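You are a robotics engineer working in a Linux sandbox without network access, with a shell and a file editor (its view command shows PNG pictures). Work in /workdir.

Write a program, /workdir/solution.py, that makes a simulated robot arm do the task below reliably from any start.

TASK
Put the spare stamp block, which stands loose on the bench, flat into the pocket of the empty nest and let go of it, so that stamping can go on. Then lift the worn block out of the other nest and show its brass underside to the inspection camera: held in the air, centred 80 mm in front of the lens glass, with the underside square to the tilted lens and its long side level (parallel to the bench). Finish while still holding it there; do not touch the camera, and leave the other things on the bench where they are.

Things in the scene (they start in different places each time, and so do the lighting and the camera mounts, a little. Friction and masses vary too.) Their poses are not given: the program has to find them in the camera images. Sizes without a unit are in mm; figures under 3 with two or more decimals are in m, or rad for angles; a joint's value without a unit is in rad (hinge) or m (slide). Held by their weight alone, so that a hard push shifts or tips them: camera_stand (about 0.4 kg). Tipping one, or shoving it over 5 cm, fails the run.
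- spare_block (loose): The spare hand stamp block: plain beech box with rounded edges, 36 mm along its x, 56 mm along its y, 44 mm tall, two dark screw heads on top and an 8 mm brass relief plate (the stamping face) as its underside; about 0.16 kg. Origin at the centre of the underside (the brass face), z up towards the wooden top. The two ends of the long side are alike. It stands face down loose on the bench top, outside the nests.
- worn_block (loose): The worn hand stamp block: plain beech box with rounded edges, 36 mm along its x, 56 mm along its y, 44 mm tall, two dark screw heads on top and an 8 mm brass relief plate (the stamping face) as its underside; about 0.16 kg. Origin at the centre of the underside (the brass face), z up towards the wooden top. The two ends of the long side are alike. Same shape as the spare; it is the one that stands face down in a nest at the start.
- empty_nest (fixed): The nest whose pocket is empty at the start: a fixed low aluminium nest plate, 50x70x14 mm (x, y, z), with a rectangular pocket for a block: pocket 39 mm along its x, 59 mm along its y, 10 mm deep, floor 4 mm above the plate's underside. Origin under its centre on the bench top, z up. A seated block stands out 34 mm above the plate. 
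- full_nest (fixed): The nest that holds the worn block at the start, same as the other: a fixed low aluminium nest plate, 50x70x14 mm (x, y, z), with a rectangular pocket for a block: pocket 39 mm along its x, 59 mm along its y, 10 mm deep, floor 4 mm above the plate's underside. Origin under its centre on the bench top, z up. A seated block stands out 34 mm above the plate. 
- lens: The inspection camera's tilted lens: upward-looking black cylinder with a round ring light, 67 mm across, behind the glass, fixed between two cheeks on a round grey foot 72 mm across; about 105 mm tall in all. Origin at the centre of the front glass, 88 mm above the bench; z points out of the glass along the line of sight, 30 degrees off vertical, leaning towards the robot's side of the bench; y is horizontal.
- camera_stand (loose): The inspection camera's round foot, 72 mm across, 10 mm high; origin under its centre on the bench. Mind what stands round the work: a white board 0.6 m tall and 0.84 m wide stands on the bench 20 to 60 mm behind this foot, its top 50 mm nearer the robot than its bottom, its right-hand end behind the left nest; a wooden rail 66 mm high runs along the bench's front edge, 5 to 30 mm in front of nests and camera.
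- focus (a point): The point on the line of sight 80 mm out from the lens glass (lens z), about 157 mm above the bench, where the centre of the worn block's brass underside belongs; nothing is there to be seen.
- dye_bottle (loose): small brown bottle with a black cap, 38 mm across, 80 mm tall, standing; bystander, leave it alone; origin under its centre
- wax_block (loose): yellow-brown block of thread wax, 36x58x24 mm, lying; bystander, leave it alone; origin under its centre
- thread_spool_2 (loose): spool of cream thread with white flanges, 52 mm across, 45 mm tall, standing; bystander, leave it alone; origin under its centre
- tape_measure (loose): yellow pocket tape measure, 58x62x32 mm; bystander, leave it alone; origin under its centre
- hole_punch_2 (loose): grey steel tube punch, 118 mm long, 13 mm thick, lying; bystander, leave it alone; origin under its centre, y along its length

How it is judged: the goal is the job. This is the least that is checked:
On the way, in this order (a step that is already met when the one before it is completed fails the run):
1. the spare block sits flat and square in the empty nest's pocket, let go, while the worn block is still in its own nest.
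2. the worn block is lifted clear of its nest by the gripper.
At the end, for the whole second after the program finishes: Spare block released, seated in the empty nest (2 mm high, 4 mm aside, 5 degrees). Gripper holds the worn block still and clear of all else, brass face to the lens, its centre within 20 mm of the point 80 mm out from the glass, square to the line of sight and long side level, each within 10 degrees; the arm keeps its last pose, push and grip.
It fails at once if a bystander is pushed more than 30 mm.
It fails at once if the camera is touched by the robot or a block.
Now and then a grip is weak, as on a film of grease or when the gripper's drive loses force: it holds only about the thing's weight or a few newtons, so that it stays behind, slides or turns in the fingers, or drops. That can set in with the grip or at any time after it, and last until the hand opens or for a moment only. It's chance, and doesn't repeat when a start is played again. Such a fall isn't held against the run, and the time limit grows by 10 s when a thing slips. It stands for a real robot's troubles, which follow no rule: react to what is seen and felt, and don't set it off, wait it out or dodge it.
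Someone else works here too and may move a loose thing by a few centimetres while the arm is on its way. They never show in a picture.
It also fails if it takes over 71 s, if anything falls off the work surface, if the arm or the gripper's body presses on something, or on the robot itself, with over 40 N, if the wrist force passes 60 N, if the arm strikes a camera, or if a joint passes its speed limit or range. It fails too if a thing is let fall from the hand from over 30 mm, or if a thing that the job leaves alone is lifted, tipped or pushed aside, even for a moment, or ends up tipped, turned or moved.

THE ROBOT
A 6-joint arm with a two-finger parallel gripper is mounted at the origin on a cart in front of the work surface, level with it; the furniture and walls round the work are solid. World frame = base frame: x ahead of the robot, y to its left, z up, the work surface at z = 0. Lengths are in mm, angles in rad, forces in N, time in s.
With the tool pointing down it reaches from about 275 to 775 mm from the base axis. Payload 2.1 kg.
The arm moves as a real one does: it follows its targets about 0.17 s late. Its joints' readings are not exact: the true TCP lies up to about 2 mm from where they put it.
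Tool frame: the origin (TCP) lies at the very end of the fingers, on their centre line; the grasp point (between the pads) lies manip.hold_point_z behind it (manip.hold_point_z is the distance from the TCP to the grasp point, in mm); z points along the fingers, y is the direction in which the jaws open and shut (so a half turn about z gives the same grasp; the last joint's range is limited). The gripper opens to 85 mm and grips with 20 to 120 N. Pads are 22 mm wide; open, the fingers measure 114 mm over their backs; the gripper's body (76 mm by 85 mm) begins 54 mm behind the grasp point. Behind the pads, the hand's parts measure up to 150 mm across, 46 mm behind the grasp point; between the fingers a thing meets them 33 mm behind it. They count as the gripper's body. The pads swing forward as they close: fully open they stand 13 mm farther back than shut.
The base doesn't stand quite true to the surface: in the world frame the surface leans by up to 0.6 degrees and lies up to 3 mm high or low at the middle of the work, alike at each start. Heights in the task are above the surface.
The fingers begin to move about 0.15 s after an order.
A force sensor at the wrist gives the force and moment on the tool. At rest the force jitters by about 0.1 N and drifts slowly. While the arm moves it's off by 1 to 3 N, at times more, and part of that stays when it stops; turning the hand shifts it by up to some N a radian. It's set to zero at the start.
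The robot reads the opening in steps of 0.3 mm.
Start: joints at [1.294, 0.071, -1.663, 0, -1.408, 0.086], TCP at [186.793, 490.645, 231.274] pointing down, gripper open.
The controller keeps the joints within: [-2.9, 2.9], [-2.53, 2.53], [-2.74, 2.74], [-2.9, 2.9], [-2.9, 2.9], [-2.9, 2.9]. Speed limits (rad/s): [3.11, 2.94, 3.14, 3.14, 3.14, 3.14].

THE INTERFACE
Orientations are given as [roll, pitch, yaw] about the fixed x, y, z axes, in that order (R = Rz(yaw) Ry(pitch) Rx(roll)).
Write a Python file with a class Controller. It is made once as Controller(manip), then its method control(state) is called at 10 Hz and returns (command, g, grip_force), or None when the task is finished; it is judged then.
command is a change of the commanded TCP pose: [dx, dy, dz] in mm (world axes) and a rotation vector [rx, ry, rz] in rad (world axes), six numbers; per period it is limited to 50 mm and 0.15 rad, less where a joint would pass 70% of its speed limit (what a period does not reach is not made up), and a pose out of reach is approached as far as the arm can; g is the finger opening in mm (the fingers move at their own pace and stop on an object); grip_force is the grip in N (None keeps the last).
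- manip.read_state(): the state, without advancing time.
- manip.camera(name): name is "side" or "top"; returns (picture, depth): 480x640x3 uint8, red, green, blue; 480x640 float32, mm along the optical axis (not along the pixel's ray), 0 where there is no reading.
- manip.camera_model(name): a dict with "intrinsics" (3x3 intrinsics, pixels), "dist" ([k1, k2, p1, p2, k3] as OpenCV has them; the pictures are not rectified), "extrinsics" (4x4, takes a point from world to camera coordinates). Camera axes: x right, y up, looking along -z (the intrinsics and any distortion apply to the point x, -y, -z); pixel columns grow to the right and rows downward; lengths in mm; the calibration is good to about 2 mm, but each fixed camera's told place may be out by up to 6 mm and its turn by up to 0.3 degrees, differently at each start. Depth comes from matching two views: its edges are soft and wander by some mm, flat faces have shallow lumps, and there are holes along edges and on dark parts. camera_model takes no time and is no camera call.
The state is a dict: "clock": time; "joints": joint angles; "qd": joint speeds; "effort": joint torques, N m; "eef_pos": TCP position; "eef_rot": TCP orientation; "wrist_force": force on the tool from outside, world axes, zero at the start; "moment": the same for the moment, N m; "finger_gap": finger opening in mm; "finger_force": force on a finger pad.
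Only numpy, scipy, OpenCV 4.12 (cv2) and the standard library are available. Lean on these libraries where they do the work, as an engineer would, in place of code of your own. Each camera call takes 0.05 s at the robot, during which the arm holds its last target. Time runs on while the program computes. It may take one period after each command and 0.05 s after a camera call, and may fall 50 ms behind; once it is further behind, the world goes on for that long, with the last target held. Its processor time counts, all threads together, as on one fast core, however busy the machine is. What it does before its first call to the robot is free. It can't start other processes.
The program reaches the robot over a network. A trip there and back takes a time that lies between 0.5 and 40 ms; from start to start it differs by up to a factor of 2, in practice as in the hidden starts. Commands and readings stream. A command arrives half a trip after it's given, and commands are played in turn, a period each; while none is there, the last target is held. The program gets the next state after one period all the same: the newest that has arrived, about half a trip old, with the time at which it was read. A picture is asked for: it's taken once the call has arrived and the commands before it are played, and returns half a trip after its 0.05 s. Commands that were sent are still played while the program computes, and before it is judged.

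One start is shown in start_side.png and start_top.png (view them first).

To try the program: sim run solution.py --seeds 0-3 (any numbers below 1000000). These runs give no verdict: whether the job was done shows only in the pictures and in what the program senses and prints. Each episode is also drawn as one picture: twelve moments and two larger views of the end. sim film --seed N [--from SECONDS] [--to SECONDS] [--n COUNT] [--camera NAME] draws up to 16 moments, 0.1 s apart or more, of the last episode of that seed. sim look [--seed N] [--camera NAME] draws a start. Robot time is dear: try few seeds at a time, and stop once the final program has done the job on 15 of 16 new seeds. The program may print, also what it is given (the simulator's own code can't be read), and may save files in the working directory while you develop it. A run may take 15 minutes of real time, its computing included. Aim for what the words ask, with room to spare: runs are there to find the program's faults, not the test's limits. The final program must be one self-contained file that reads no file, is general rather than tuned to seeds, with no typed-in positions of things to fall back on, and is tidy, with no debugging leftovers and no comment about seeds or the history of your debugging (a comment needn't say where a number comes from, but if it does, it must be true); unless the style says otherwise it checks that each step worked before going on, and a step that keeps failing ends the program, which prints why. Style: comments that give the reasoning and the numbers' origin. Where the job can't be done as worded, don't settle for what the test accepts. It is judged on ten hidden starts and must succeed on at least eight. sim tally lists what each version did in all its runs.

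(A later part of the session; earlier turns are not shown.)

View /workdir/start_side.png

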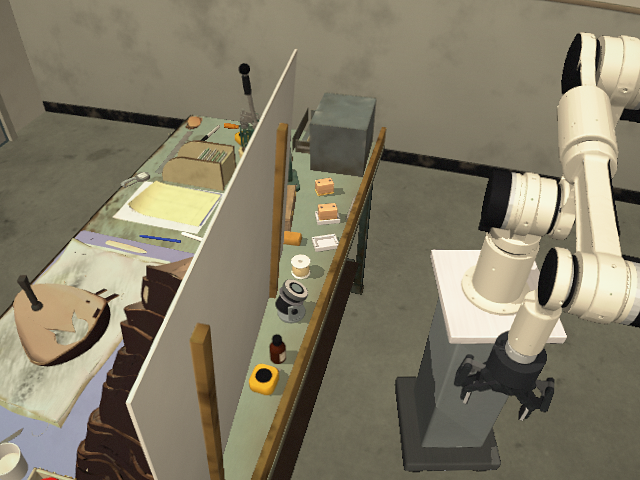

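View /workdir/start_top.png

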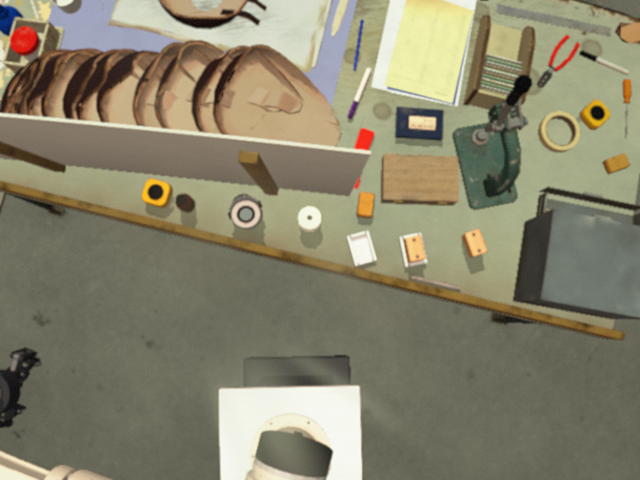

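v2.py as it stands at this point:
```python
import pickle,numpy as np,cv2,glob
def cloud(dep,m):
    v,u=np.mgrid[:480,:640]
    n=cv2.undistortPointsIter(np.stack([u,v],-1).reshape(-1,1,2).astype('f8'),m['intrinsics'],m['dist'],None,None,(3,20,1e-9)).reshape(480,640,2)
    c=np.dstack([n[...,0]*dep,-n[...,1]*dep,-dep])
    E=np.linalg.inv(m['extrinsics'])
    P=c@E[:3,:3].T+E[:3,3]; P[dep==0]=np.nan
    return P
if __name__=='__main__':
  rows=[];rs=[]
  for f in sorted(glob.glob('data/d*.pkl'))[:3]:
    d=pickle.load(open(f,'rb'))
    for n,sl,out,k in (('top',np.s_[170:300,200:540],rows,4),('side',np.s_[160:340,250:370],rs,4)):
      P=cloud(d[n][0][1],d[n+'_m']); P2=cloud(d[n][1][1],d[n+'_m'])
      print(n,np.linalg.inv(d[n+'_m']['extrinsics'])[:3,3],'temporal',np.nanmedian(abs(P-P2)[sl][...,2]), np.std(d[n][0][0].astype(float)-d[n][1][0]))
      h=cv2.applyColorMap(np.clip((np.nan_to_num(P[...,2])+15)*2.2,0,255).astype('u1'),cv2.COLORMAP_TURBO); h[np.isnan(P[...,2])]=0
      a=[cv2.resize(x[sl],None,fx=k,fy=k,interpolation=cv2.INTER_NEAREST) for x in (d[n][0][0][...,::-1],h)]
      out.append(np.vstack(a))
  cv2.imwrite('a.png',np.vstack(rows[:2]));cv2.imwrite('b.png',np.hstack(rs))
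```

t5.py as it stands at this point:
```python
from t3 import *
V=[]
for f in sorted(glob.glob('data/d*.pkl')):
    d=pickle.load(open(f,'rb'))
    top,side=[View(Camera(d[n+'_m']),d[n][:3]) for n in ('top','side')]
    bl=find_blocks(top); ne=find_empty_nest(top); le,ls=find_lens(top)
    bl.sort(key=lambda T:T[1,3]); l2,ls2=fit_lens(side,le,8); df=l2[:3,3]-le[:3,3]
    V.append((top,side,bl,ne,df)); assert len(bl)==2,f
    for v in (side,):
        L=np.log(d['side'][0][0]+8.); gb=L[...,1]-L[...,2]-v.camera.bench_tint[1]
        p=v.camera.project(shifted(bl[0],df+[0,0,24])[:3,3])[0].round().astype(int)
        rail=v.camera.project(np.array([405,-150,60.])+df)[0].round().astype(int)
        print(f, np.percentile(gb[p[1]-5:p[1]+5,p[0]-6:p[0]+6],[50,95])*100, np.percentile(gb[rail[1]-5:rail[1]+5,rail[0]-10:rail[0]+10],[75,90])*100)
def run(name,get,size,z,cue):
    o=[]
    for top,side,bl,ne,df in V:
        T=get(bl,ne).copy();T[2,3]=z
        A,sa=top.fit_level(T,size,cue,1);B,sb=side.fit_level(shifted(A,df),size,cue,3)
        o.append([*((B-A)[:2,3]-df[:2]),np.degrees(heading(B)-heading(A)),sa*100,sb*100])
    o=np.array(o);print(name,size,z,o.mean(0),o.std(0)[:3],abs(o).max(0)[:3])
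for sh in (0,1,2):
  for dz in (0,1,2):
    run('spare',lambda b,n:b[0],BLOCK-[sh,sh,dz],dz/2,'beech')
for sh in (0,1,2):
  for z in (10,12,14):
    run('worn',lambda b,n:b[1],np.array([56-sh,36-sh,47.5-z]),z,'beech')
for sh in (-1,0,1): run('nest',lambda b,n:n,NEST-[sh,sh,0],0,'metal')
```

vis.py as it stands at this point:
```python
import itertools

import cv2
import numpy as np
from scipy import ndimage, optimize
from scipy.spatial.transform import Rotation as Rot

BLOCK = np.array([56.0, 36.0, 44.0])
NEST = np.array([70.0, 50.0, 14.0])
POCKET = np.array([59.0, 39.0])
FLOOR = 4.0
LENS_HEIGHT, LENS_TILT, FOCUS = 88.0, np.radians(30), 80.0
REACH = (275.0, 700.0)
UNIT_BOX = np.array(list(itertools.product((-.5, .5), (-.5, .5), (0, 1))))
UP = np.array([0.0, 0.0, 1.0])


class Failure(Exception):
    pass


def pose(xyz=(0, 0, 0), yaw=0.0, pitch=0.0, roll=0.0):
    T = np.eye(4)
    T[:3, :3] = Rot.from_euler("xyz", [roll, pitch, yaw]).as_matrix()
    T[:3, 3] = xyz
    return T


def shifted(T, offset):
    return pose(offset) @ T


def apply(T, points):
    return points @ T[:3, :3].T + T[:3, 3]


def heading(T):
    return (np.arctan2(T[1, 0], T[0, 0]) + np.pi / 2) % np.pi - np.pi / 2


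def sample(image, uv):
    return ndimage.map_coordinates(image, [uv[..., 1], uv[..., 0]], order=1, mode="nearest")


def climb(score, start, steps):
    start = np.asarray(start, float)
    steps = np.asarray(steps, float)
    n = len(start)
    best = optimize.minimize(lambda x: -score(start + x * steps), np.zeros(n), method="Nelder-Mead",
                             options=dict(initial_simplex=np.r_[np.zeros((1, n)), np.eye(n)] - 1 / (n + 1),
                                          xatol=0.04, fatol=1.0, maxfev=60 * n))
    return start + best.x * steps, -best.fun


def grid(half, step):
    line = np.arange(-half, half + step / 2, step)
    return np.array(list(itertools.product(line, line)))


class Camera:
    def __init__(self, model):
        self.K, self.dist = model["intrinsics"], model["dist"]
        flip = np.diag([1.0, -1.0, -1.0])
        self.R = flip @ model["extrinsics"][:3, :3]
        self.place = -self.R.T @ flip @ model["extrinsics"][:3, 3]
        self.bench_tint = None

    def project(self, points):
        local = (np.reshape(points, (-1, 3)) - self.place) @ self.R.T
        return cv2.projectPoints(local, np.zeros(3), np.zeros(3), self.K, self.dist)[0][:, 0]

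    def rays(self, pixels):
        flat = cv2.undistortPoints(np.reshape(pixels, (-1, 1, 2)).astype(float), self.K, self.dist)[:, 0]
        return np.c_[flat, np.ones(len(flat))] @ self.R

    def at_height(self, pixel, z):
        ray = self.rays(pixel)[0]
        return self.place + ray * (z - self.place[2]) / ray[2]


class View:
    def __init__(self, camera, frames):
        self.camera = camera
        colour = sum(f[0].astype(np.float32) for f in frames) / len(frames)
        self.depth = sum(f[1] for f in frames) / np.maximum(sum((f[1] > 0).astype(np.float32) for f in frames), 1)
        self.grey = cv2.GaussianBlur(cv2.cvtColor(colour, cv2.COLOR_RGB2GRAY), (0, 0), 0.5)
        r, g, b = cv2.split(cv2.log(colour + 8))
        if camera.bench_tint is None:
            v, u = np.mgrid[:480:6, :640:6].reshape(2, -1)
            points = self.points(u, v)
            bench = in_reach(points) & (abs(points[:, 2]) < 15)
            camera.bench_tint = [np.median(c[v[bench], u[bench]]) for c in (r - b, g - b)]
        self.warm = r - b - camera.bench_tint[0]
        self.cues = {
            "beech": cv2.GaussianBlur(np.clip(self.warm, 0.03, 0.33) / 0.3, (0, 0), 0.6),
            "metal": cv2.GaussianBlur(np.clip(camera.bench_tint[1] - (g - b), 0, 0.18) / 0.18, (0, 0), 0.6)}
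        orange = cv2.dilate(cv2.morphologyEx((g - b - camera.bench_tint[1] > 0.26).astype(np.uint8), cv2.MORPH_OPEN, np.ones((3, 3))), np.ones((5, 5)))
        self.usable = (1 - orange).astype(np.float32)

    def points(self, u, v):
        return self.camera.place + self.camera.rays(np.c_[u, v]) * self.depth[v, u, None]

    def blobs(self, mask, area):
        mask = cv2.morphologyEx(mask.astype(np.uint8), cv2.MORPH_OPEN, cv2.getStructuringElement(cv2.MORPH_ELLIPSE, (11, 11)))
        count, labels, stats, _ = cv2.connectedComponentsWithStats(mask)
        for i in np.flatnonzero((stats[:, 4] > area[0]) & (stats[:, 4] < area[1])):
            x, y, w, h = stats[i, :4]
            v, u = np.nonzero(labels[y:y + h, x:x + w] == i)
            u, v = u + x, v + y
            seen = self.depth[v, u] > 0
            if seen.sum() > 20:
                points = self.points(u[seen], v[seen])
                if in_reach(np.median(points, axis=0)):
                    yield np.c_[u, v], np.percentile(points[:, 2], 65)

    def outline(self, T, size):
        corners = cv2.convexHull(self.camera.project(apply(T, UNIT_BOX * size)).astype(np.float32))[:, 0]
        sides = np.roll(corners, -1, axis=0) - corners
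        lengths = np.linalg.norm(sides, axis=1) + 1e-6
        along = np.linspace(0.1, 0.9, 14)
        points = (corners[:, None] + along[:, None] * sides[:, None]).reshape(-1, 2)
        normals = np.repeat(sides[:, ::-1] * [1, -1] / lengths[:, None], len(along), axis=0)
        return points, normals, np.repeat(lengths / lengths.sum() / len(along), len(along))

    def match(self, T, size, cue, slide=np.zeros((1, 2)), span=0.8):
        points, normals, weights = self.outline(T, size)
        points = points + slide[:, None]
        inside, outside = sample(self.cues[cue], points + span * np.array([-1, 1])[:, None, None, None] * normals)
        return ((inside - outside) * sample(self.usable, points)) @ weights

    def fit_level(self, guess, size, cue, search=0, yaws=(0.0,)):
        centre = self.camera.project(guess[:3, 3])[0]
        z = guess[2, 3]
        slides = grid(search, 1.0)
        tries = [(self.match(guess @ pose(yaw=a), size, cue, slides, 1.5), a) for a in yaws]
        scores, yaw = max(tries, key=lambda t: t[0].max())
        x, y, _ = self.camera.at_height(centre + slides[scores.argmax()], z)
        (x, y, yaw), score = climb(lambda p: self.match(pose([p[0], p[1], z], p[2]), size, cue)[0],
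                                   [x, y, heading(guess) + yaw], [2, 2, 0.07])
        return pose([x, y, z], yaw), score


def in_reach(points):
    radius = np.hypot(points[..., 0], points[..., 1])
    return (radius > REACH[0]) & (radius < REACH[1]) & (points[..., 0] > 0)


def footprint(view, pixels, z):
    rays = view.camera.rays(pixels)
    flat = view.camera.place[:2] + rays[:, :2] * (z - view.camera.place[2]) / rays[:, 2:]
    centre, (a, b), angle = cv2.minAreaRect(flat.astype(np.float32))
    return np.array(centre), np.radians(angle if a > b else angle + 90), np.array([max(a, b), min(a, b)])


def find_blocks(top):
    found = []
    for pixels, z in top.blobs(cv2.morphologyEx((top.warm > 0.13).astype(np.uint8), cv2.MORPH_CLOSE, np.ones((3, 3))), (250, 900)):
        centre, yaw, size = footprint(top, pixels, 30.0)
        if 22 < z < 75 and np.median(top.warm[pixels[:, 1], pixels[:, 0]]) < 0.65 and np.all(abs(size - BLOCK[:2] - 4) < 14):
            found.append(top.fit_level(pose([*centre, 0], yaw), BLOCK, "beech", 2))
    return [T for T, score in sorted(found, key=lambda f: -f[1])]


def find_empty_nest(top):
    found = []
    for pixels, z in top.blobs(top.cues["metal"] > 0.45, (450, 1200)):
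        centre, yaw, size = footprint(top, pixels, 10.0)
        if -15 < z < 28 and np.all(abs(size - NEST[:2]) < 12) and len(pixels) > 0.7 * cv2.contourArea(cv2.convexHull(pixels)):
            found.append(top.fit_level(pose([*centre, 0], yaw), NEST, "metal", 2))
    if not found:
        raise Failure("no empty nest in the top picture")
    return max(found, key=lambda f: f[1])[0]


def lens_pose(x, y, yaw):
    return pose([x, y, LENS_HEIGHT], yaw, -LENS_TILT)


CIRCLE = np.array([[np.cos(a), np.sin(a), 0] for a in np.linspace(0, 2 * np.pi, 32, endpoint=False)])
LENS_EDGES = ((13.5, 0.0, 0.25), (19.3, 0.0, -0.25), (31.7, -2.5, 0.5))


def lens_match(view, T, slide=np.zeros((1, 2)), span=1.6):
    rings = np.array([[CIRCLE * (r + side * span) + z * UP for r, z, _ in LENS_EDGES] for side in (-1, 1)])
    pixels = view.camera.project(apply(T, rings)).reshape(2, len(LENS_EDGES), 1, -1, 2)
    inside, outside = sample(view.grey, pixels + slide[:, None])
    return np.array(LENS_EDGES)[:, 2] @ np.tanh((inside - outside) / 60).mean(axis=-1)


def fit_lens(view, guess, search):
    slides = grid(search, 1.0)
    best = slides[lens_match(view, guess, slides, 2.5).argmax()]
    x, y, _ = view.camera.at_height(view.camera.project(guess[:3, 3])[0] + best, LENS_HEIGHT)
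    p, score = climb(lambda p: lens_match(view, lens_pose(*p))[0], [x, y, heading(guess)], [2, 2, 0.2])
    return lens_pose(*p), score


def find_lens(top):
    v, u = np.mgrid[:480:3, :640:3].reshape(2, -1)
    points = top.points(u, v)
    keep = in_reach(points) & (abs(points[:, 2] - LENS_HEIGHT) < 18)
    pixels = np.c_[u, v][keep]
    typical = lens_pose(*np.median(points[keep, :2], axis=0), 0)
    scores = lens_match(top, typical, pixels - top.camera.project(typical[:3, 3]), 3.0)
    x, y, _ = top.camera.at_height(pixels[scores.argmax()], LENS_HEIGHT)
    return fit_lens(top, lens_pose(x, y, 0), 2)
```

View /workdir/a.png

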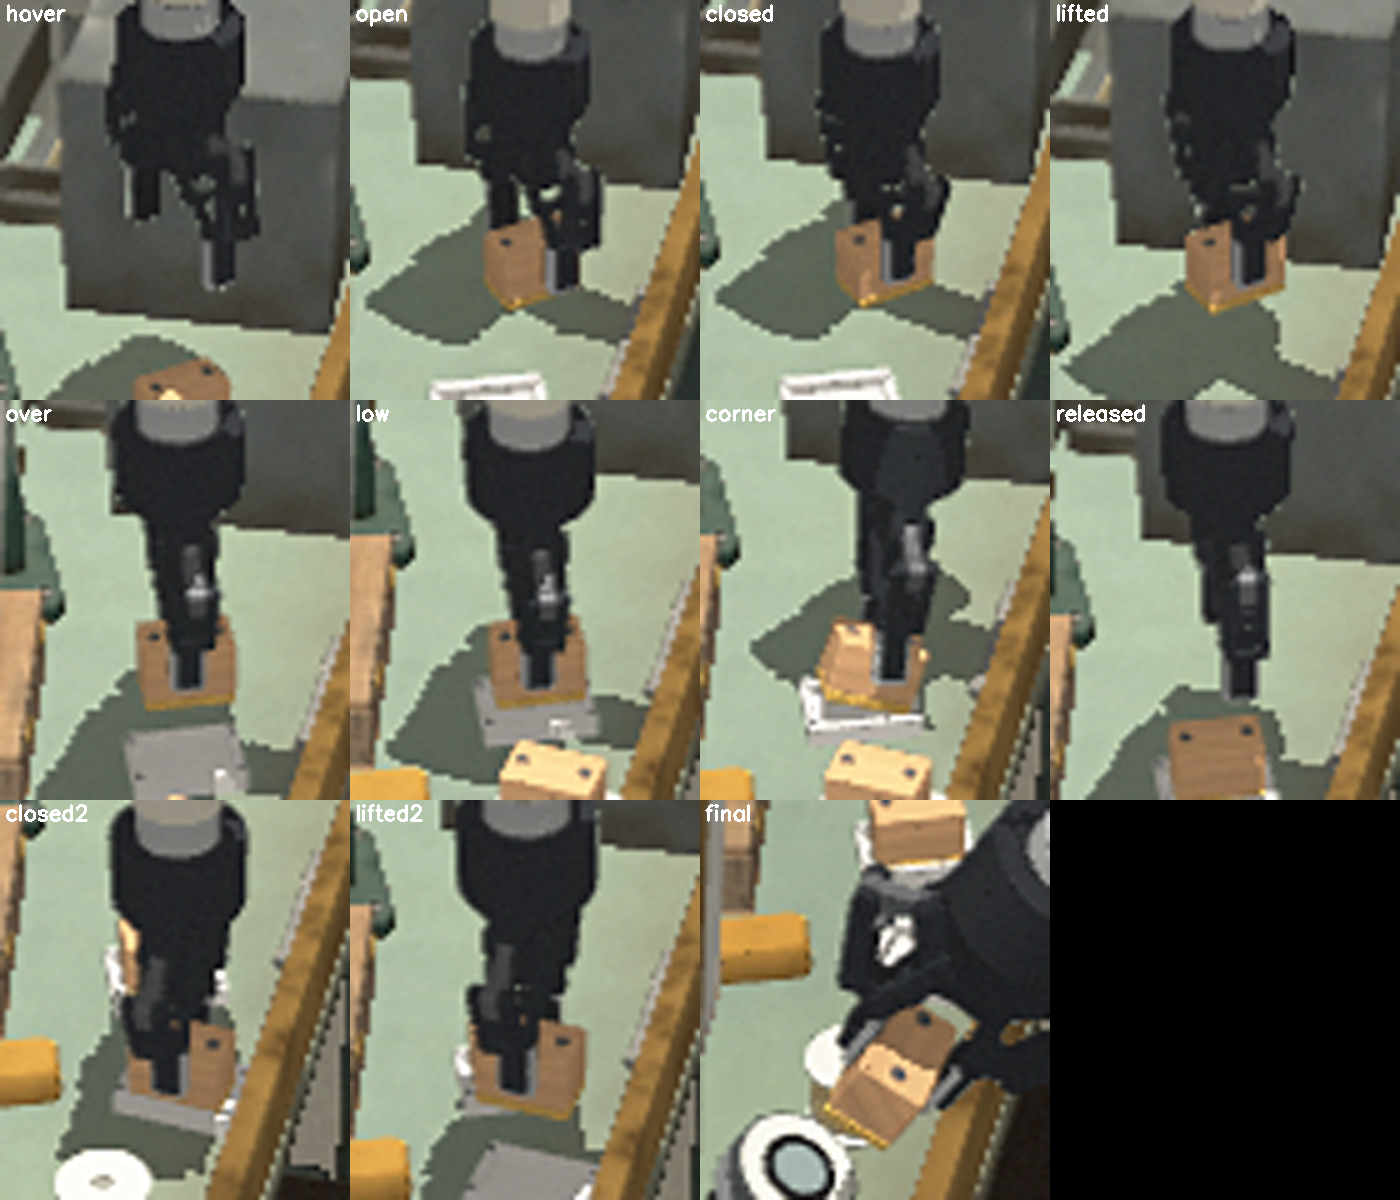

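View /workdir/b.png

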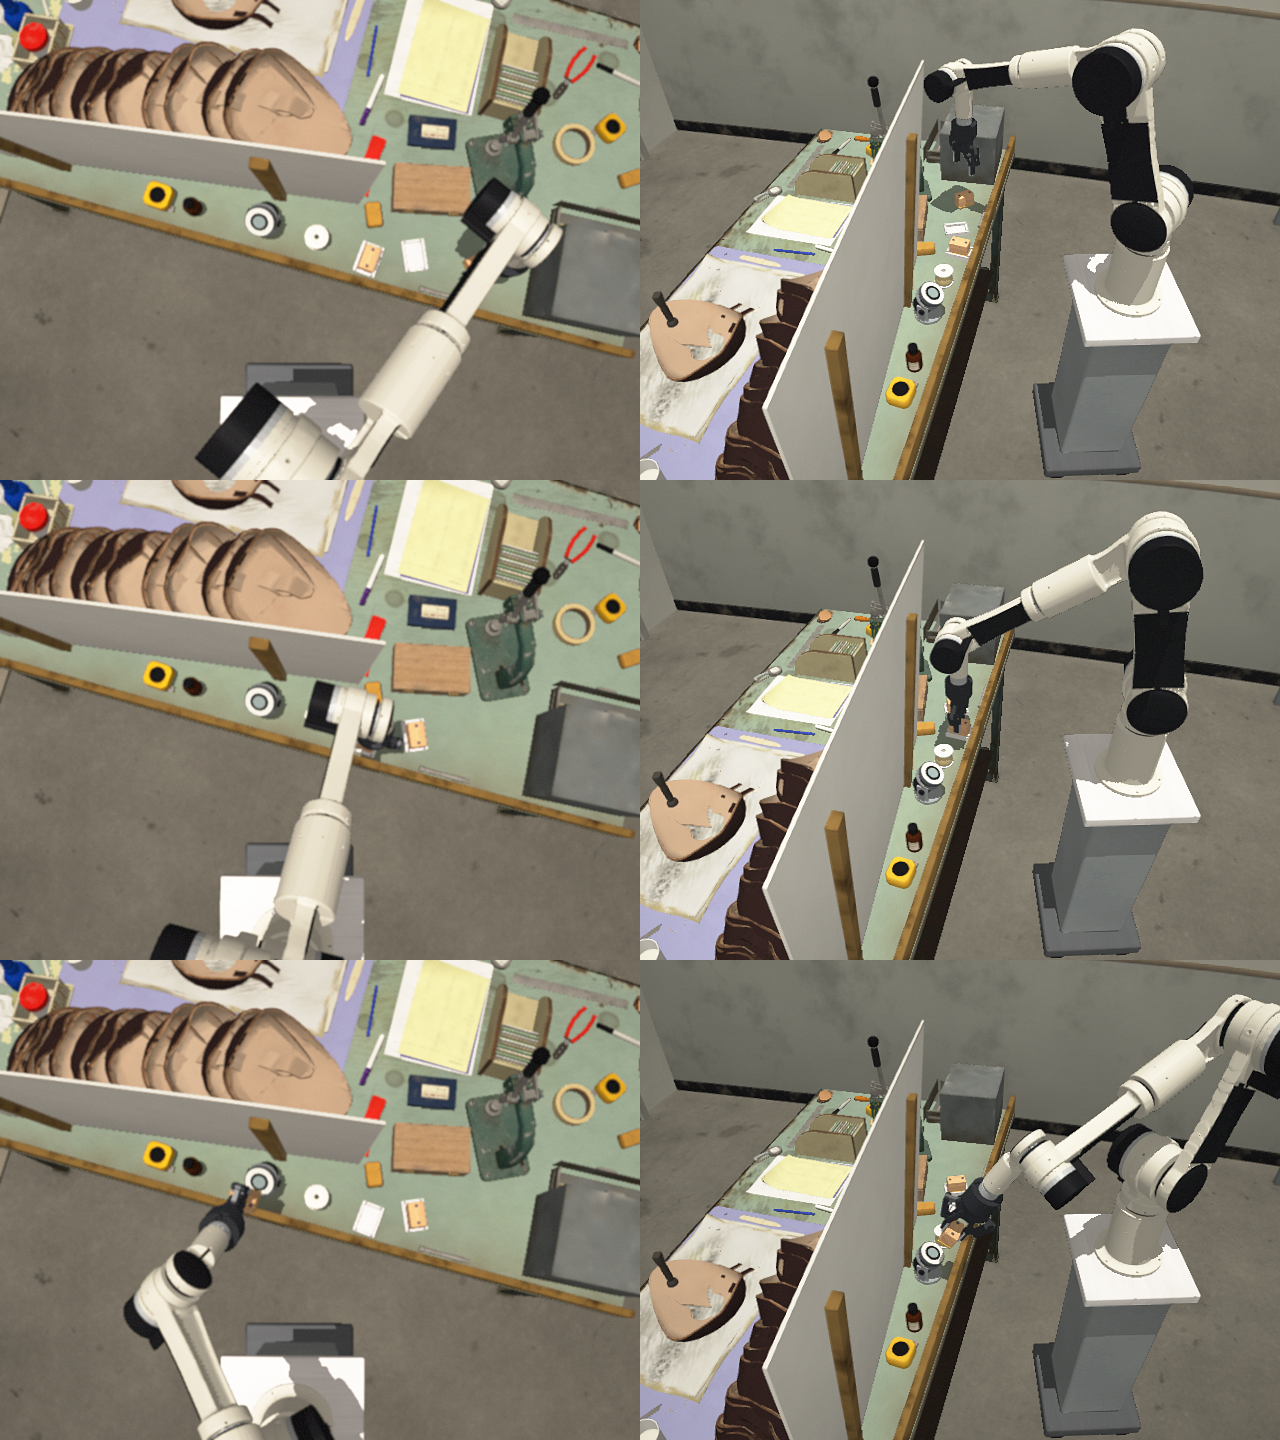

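```bash
cd /workdir; cat > kin.py <<'E'
import pickle,glob,numpy as np
from vis import *
from v2 import cloud
np.set_printoptions(precision=2,suppress=True,linewidth=200)
def fk(q,p,sg=(1,1,1,1)):
    T=pose([0,0,p[0]],q[0])@pose([p[5],0,0],pitch=sg[0]*q[1])@pose([0,0,p[1]],pitch=-sg[0]*q[2])@pose([0,0,p[2]],sg[1]*q[3])
    W=T@pose(pitch=-sg[0]*q[4]); E=W@pose([0,p[3],p[4]],sg[2]*q[5]+(np.pi if sg[3]>0 else 0))
    return E,T
if __name__=='__main__':
  log,pics,mod,info=pickle.load(open(glob.glob('rec/e*.pkl')[0],'rb'))
  L=log[::6]
  for sg in itertools.product((1,-1),repeat=4):
    def res(p): 
        o=[]
        for _,st,_ in L:
            E=fk(st['joints'],p,sg)[0]; o+=[*(E[:3,3]-st['eef_pos']),*(100*Rot.from_matrix(E[:3,:3]@Rot.from_euler('xyz',st['eef_rot']).as_matrix().T).as_rotvec())]
        return o
    r=optimize.least_squares(res,[200,400,400,-45,300,0],max_nfev=8)
    if r.cost<1e4: print(sg,r.x,r.cost)
  print([(t,round(st['finger_force'],1),round(st['finger_gap'],1)) for t,st,_ in log if t in('close2','show')][::2])
  P={p[0]:p for p in pics}
  for k in('closed2','hover'):
    C=cloud(P[k][3]['top'][1],mod['top']); T=P[k][1][:3,3]; m=(C[...,2]>T[2]+250)&(np.hypot(C[...,0]-T[0],C[...,1]-T[1])<130)&(C[...,2]<T[2]+420)
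    a=np.arctan2(T[1],T[0])+np.arcsin(45.6/np.hypot(*T[:2])); Q=(C[m]-T)@pose(yaw=a)[:3,:3]; Q=Q[Q[:,0]>-40]; print(k,np.percentile(Q,[1,5,50,95,99],axis=0))
  for f in sorted(glob.glob('data/d*.pkl'))[::3]:
    d=pickle.load(open(f,'rb')); C=cloud(d['top'][0][1],d['top_m']).reshape(-1,3)
    B=C[(C[:,2]>150)&(C[:,2]<560)&(C[:,1]>-200)&(C[:,1]<20)&(C[:,0]<620)&(C[:,0]>480)]
    c=np.linalg.lstsq(np.c_[np.ones(len(B)),B[:,1:]],B[:,0],rcond=None)[0]
    Po=C[(C[:,2]>300)&(C[:,2]<560)&(C[:,1]>20)&(C[:,1]<120)&(C[:,0]<620)&(C[:,0]>480)]
    G=C[(C[:,2]>90)&(C[:,1]<-450)&(C[:,0]<520)&(C[:,0]>380)]
    print('board',c,'end',np.percentile(B[:,1],.5).round(),'post',np.percentile(Po[:,0],1).round(),'case y',np.percentile(G[:,1],99).round(),'h',np.percentile(G[:,2],80).round())
E
python3 kin.py
```

```text
(1, 1, 1, 1) [294.64 345.9  510.03 -45.46 324.76  -4.41] 37.69765967325073
[('close2', 0.0, 72.0), ('close2', 0.0, 52.9), ('close2', 58.0, 35.2), ('close2', 58.0, 35.2), ('close2', 58.0, 35.2), ('show', 58.0, 35.2), ('show', 60.2, 35.2), ('show', 60.7, 34.8), ('show', 60.7, 34.8), ('show', 60.8, 34.8), ('show', 60.8, 34.8), ('show', 60.8, 34.8), ('show', 60.8, 34.8), ('show', 60.8, 34.8), ('show', 60.8, 34.8), ('show', 60.8, 34.8), ('show', 60.8, 34.8), ('show', 60.8, 34.8), ('show', 60.8, 34.8), ('show', 60.9, 34.8), ('show', 60.9, 34.8), ('show', 60.9, 34.8), ('show', 60.9, 34.8), ('show', 60.9, 34.8), ('show', 60.9, 34.8), ('show', 60.9, 34.8), ('show', 60.9, 34.8), ('show', 60.9, 34.8), ('show', 60.9, 34.8), ('show', 60.9, 34.8)]
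closed2 [[-39.03  -3.09 268.47]
 [-33.84   3.88 319.6 ]
 [  0.83  65.62 360.16]
 [ 81.99 117.87 388.35]
 [ 90.1  126.05 405.77]]
hover [[-38.85  -5.94 263.96]
 [-35.18   1.51 314.02]
 [ -7.67  63.29 360.09]
 [ 29.98 123.21 369.95]
 [ 47.66 127.42 372.42]]
board [597.07   0.13  -0.09] end -157.0 post 538.0 case y -527.0 h 180.0
board [601.62   0.1   -0.09] end -162.0 post 547.0 case y -528.0 h 190.0
board [606.73   0.13  -0.1 ] end -137.0 post 545.0 case y -527.0 h 181.0
board [600.21   0.09  -0.09] end -139.0 post 542.0 case y -525.0 h 186.0
board [606.92   0.14  -0.1 ] end -134.0 post 543.0 case y -520.0 h 188.0
board [600.59   0.11  -0.1 ] end -161.0 post 542.0 case y -532.0 h 182.0
board [605.91   0.11  -0.1 ] end -152.0 post 543.0 case y -527.0 h 185.0
board [601.63   0.11  -0.09] end -162.0 post 548.0 case y -533.0 h 183.0
```

```bash
cd /workdir; python3 - <<'E'
s=open('vis.py').read()
s=s.replace("(top.warm > 0.13).astype","((top.warm > 0.13) & (top.usable > 0)).astype")
s=s.replace("> 0.26).astype(np.uint8), cv2.MORPH_OPEN, np.ones((3, 3)))","> 0.28).astype(np.uint8), cv2.MORPH_OPEN, np.ones((4, 4)))")
open('vis.py','w').write(s)
E
python3 t5.py | tail -22
cat > ik.py <<'E'
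from kin import *
p=[294.64,345.9,510.03,-45.46,324.76,-4.41]
def ik(H,q0):
    G=H@pose(roll=np.pi)
    def r(q):
        E=fk(q,p)[0]; return np.r_[E[:3,3]-G[:3,3],100*Rot.from_matrix(E[:3,:3]@G[:3,:3].T).as_rotvec()]
    return optimize.least_squares(r,q0).x
def clear(q):
    T=fk(q,p)[1]; t=np.linspace(0,6.28,24); P=apply(T,np.array([[48*np.cos(a),y,48*np.sin(a)] for a in t for y in(-85,0,85)]))
    d=(600+.11*P[:,1]-.09*P[:,2]-P[:,0]); dy=np.maximum(-160-P[:,1],0); return np.hypot(np.maximum(d,0),dy).min()
if __name__=='__main__':
  G=pose([0,0,30],pitch=-np.radians(13))@pose([0,0,-13])
  q0=np.array([-.3,0,-2,0,-1.2,-.3]); print('look',ik(pose([300,-120,200]),q0))
  for yaw in(-.4,0,.4):
    for y in (-145,-175,-265):
      N=pose([468,y,0],yaw); print(yaw,y,[round(clear(ik(N@B@G,q0))) for B in(pose([0,0,4]),pose([0,0,75]),pose([0,0,140]),pose([-5,5,22],0,np.radians(7),np.radians(10)))])
  for sg in(1,-1):
   for ly in(35,155):
    for az in(-.45,0,.4):
      A=pose([460,-160,140],0)@G; B=lens_pose(520,ly,az)@pose([0,0,80],sg*np.pi/2)@G; q=ik(A,q0); Q=[q]; r=Rot.from_matrix(B[:3,:3]@A[:3,:3].T).as_rotvec()
      for u in np.linspace(0,1,16)[1:]:
        H=np.eye(4);H[:3,:3]=Rot.from_rotvec(r*u).as_matrix()@A[:3,:3];H[:3,3]=A[:3,3]*(1-u)+u*B[:3,3]; q=ik(H,q);Q.append(q)
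      print(sg,ly,az,q,'ang %.2f'%np.linalg.norm(r),'rate',abs(np.diff(Q,axis=0)).max(0)*15,round(min(map(clear,Q))),fk(q,p)[1][:3,3])
E
python3 ik.py
```

```text
data/d95851.pkl [23.  24.2] [36.6 39.5]
spare [56. 36. 44.] 0.0 [ 0.9  1.4 -0.1 61.7 65.5] [1.7 2.7 3.4] [4.1 7.9 6.6]
spare [56. 36. 43.] 0.5 [ 0.9  1.4 -0.1 62.1 67.4] [1.7 2.7 3.1] [4.1 7.9 5.6]
spare [56. 36. 42.] 1.0 [ 0.9  1.4 -0.2 62.4 68.7] [1.7 2.8 2.8] [4.1 8.1 5. ]
spare [55. 35. 44.] 0.0 [ 0.9  1.4 -0.3 62.6 68.4] [1.7 2.8 2.1] [3.9 8.2 3.3]
spare [55. 35. 43.] 0.5 [ 0.9  1.5 -0.4 62.5 69.7] [1.7 2.8 1.9] [3.9 8.6 3. ]
spare [55. 35. 42.] 1.0 [ 0.9  1.5 -0.4 62.3 70.4] [1.7 2.8 1.8] [3.9 8.5 3. ]
spare [54. 34. 44.] 0.0 [ 0.8  1.5 -0.3 60.5 69.9] [1.6 2.8 1.5] [3.7 8.5 3.6]
spare [54. 34. 43.] 0.5 [ 0.8  1.6 -0.4 59.9 70.6] [1.6 2.8 1.4] [3.7 8.6 3.4]
spare [54. 34. 42.] 1.0 [ 0.8  1.6 -0.3 59.2 70.6] [1.6 2.8 1.5] [3.7 8.8 3.3]
worn [56.  36.  37.5] 10 [ 0.1  0.6  1.2 54.9 67.5] [1.2 1.6 2.2] [2.3 3.4 4.1]
worn [56.  36.  35.5] 12 [ 0.3  1.7  0.9 56.  69.3] [1.2 1.5 2. ] [2.7 4.4 3.8]
worn [56.  36.  33.5] 14 [ 0.5  2.7  0.9 57.  68.5] [1.2 1.5 2. ] [2.9 5.4 4. ]
worn [55.  35.  37.5] 10 [ 0.3  0.6  0.5 59.9 69.1] [1.2 1.5 1.4] [2.5 3.4 2.7]
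worn [55.  35.  35.5] 12 [ 0.4  1.6  0.2 60.6 69.6] [1.2 1.7 1.3] [2.8 4.4 2.6]
worn [55.  35.  33.5] 14 [ 0.6  2.7  0.4 61.2 67.5] [1.2 1.6 1.4] [2.8 5.6 2.7]
worn [54.  34.  37.5] 10 [ 0.4  0.5 -0.1 62.3 69.4] [1.1 1.5 1.2] [2.6 3.4 3.3]
worn [54.  34.  35.5] 12 [ 0.5  1.5  0.  62.5 68.6] [1.1 1.6 1.2] [2.8 4.4 2.9]
worn [54.  34.  33.5] 14 [ 0.7  2.7  0.  62.7 65.1] [1.1 1.7 1.3] [2.9 5.8 2.8]
nest [71. 51. 14.] 0 [ 0.2  1.  -0.1 44.2 47.2] [1.4 1.8 0.7] [3.1 6.3 2.5]
nest [70. 50. 14.] 0 [ 0.4  0.9 -0.2 41.2 47.6] [1.4 1.8 0.8] [3.2 6.2 2.3]
nest [69. 49. 14.] 0 [ 0.7  0.8 -0.2 37.2 47.2] [1.2 1.9 1. ] [3.2 5.5 2.3]
look [-0.24 -0.55 -2.25 -0.   -1.44 -0.24]
-0.4 -145 [103, 94, 87, 45]
-0.4 -175 [89, 81, 74, 34]
-0.4 -265 [51, 45, 40, 55]
0 -145 [84, 80, 75, 21]
0 -175 [71, 67, 63, 11]
0 -265 [45, 41, 36, 57]
0.4 -145 [60, 58, 55, 0]
0.4 -175 [49, 47, 44, 0]
0.4 -265 [59, 54, 50, 52]
1 35 -0.45 [ 0.34 -0.54 -2.43 -0.28 -0.74 -0.68] ang 1.23 rate [0.65 0.55 0.52 0.39 0.35 0.42] 76 [284.86 101.63 434.23]
1 35 0 [ 0.03 -0.52 -2.36  0.3  -0.8  -1.76] ang 1.64 rate [0.41 0.59 0.54 0.45 0.39 1.73] 76 [315.55   8.36 459.34]
1 35 0.4 [-0.2  -0.3  -2.18  0.57 -1.02 -2.47] ang 2.02 rate [0.22 0.57 0.52 0.65 0.41 2.33] 76 [371.56 -74.05 469.65]
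1 155 -0.45 [ 0.65 -0.37 -2.32 -0.49 -0.79 -0.25] ang 1.23 rate [1.02 0.68 0.64 0.65 0.35 0.16] 76 [272.46 208.81 426.49]
1 155 0 [ 0.41 -0.48 -2.36  0.02 -0.7  -1.24] ang 1.64 rate [0.74 0.72 0.66 0.11 0.39 1.21] 76 [295.48 126.76 447.32]
1 155 0.4 [ 0.14 -0.36 -2.23  0.47 -0.87 -2.12] ang 2.02 rate [0.5  0.71 0.65 0.5  0.42 1.96] 76 [357.06  50.93 465.79]
-1 35 -0.45 [ 0.57 -0.18 -2.18 -0.62 -1.15  2.91] ang 2.06 rate [1.07 0.86 0.72 1.22 0.73 3.78] 76 [335.06 213.31 422.19]
-1 35 0 [ 0.44 -0.46 -2.39 -0.55 -0.9   2.35] ang 1.64 rate [0.93 0.58 0.52 1.08 0.41 3.16] 76 [288.93 136.49 424.01]
-1 35 0.4 [ 0.21 -0.57 -2.44 -0.19 -0.73  1.55] ang 1.27 rate [0.81 0.46 0.41 1.04 0.37 2.68] 76 [290.32  62.11 437.93]
-1 155 -0.45 [ 0.78  0.02 -1.99 -0.6  -1.25  3.09] ang 2.06 rate [1.39 1.14 1.14 1.3  0.82 4.1 ] 76 [330.02 327.15 423.19]
-1 155 0 [ 0.72 -0.26 -2.25 -0.62 -1.    2.66] ang 1.64 rate [1.21 0.87 0.63 1.14 0.55 3.45] 76 [280.7  245.83 422.1 ]
-1 155 0.4 [ 0.56 -0.45 -2.38 -0.44 -0.78  2.03] ang 1.27 rate [1.05 0.52 0.46 1.16 0.38 2.99] 76 [274.71 170.46 428.25]
```

```bash
cd /workdir; cat > ik2.py <<'E'
from ik import *
def hand(gap):
    P=[]
    for w,a,z0,z1 in((22,gap+29,0,38),(39,gap+45,38,50),(39,min(150,gap+90),50,73),(76,85,73,120)):
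        P+=[[x*w/2,y*a/2,z] for x in(-1,1) for y in np.linspace(-1,1,5) for z in np.linspace(z0,z1,6)]
    return np.array(P)
n=np.array([np.cos(-.225),np.sin(-.225)])
def rail(N,H,gap):
    edge=(apply(N,UNIT_BOX*NEST)[:,:2]@n).min()-5
    P=apply(H,hand(gap)); return np.hypot(np.maximum(P[:,:2]@n-edge,0),np.maximum(P[:,2]-66,0)).min()
q0=np.array([-.3,0,-2,0,-1.2,-.3])
for lean in(10,13):
  G=pose([0,0,30],pitch=-np.radians(lean))@pose([0,0,-13])
  print(lean,'seated',[(round(clear(ik(pose([468,y,4],yaw)@G,q0))),round(rail(pose([468,y,0],yaw),pose([468,y,4],yaw)@G,56))) for yaw in(-.4,0,.4) for y in(-175,-265)])
  for pt in(6,-6):
    for ro in(9,-9):
      o=[]
      for yaw in(-.4,0,.4):
        N=pose([468,-175,0],yaw); s=np.array([np.sign(pt),-np.sign(ro),0])
        B=pose(s*[29.5,19.5,0]+[0,0,9],0,np.radians(pt),np.radians(ro))@pose(-s*[28,18,0])
        o.append((min(round(clear(ik(shifted(N,[0,dy,0])@B@G,q0))) for dy in(30,0,-90)),round(rail(N,N@B@G,36))))
      print(lean,pt,ro,o)
E
python3 ik2.py
```

```text
10 seated [(71, 6), (36, 6), (58, 4), (32, 4), (41, 0), (44, 0)]
10 6 9 [(19, 14), (0, 24), (0, 19)]
10 6 -9 [(12, 25), (29, 11), (37, 4)]
10 -6 9 [(80, 0), (57, 8), (29, 6)]
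10 -6 -9 [(94, 8), (89, 0), (73, 0)]
13 seated [(89, 4), (51, 4), (71, 2), (45, 2), (49, 0), (59, 0)]
13 6 9 [(35, 12), (11, 23), (0, 18)]
13 6 -9 [(30, 23), (42, 9), (44, 2)]
13 -6 9 [(89, 0), (69, 7), (40, 4)]
13 -6 -9 [(112, 7), (100, 0), (84, 0)]
```

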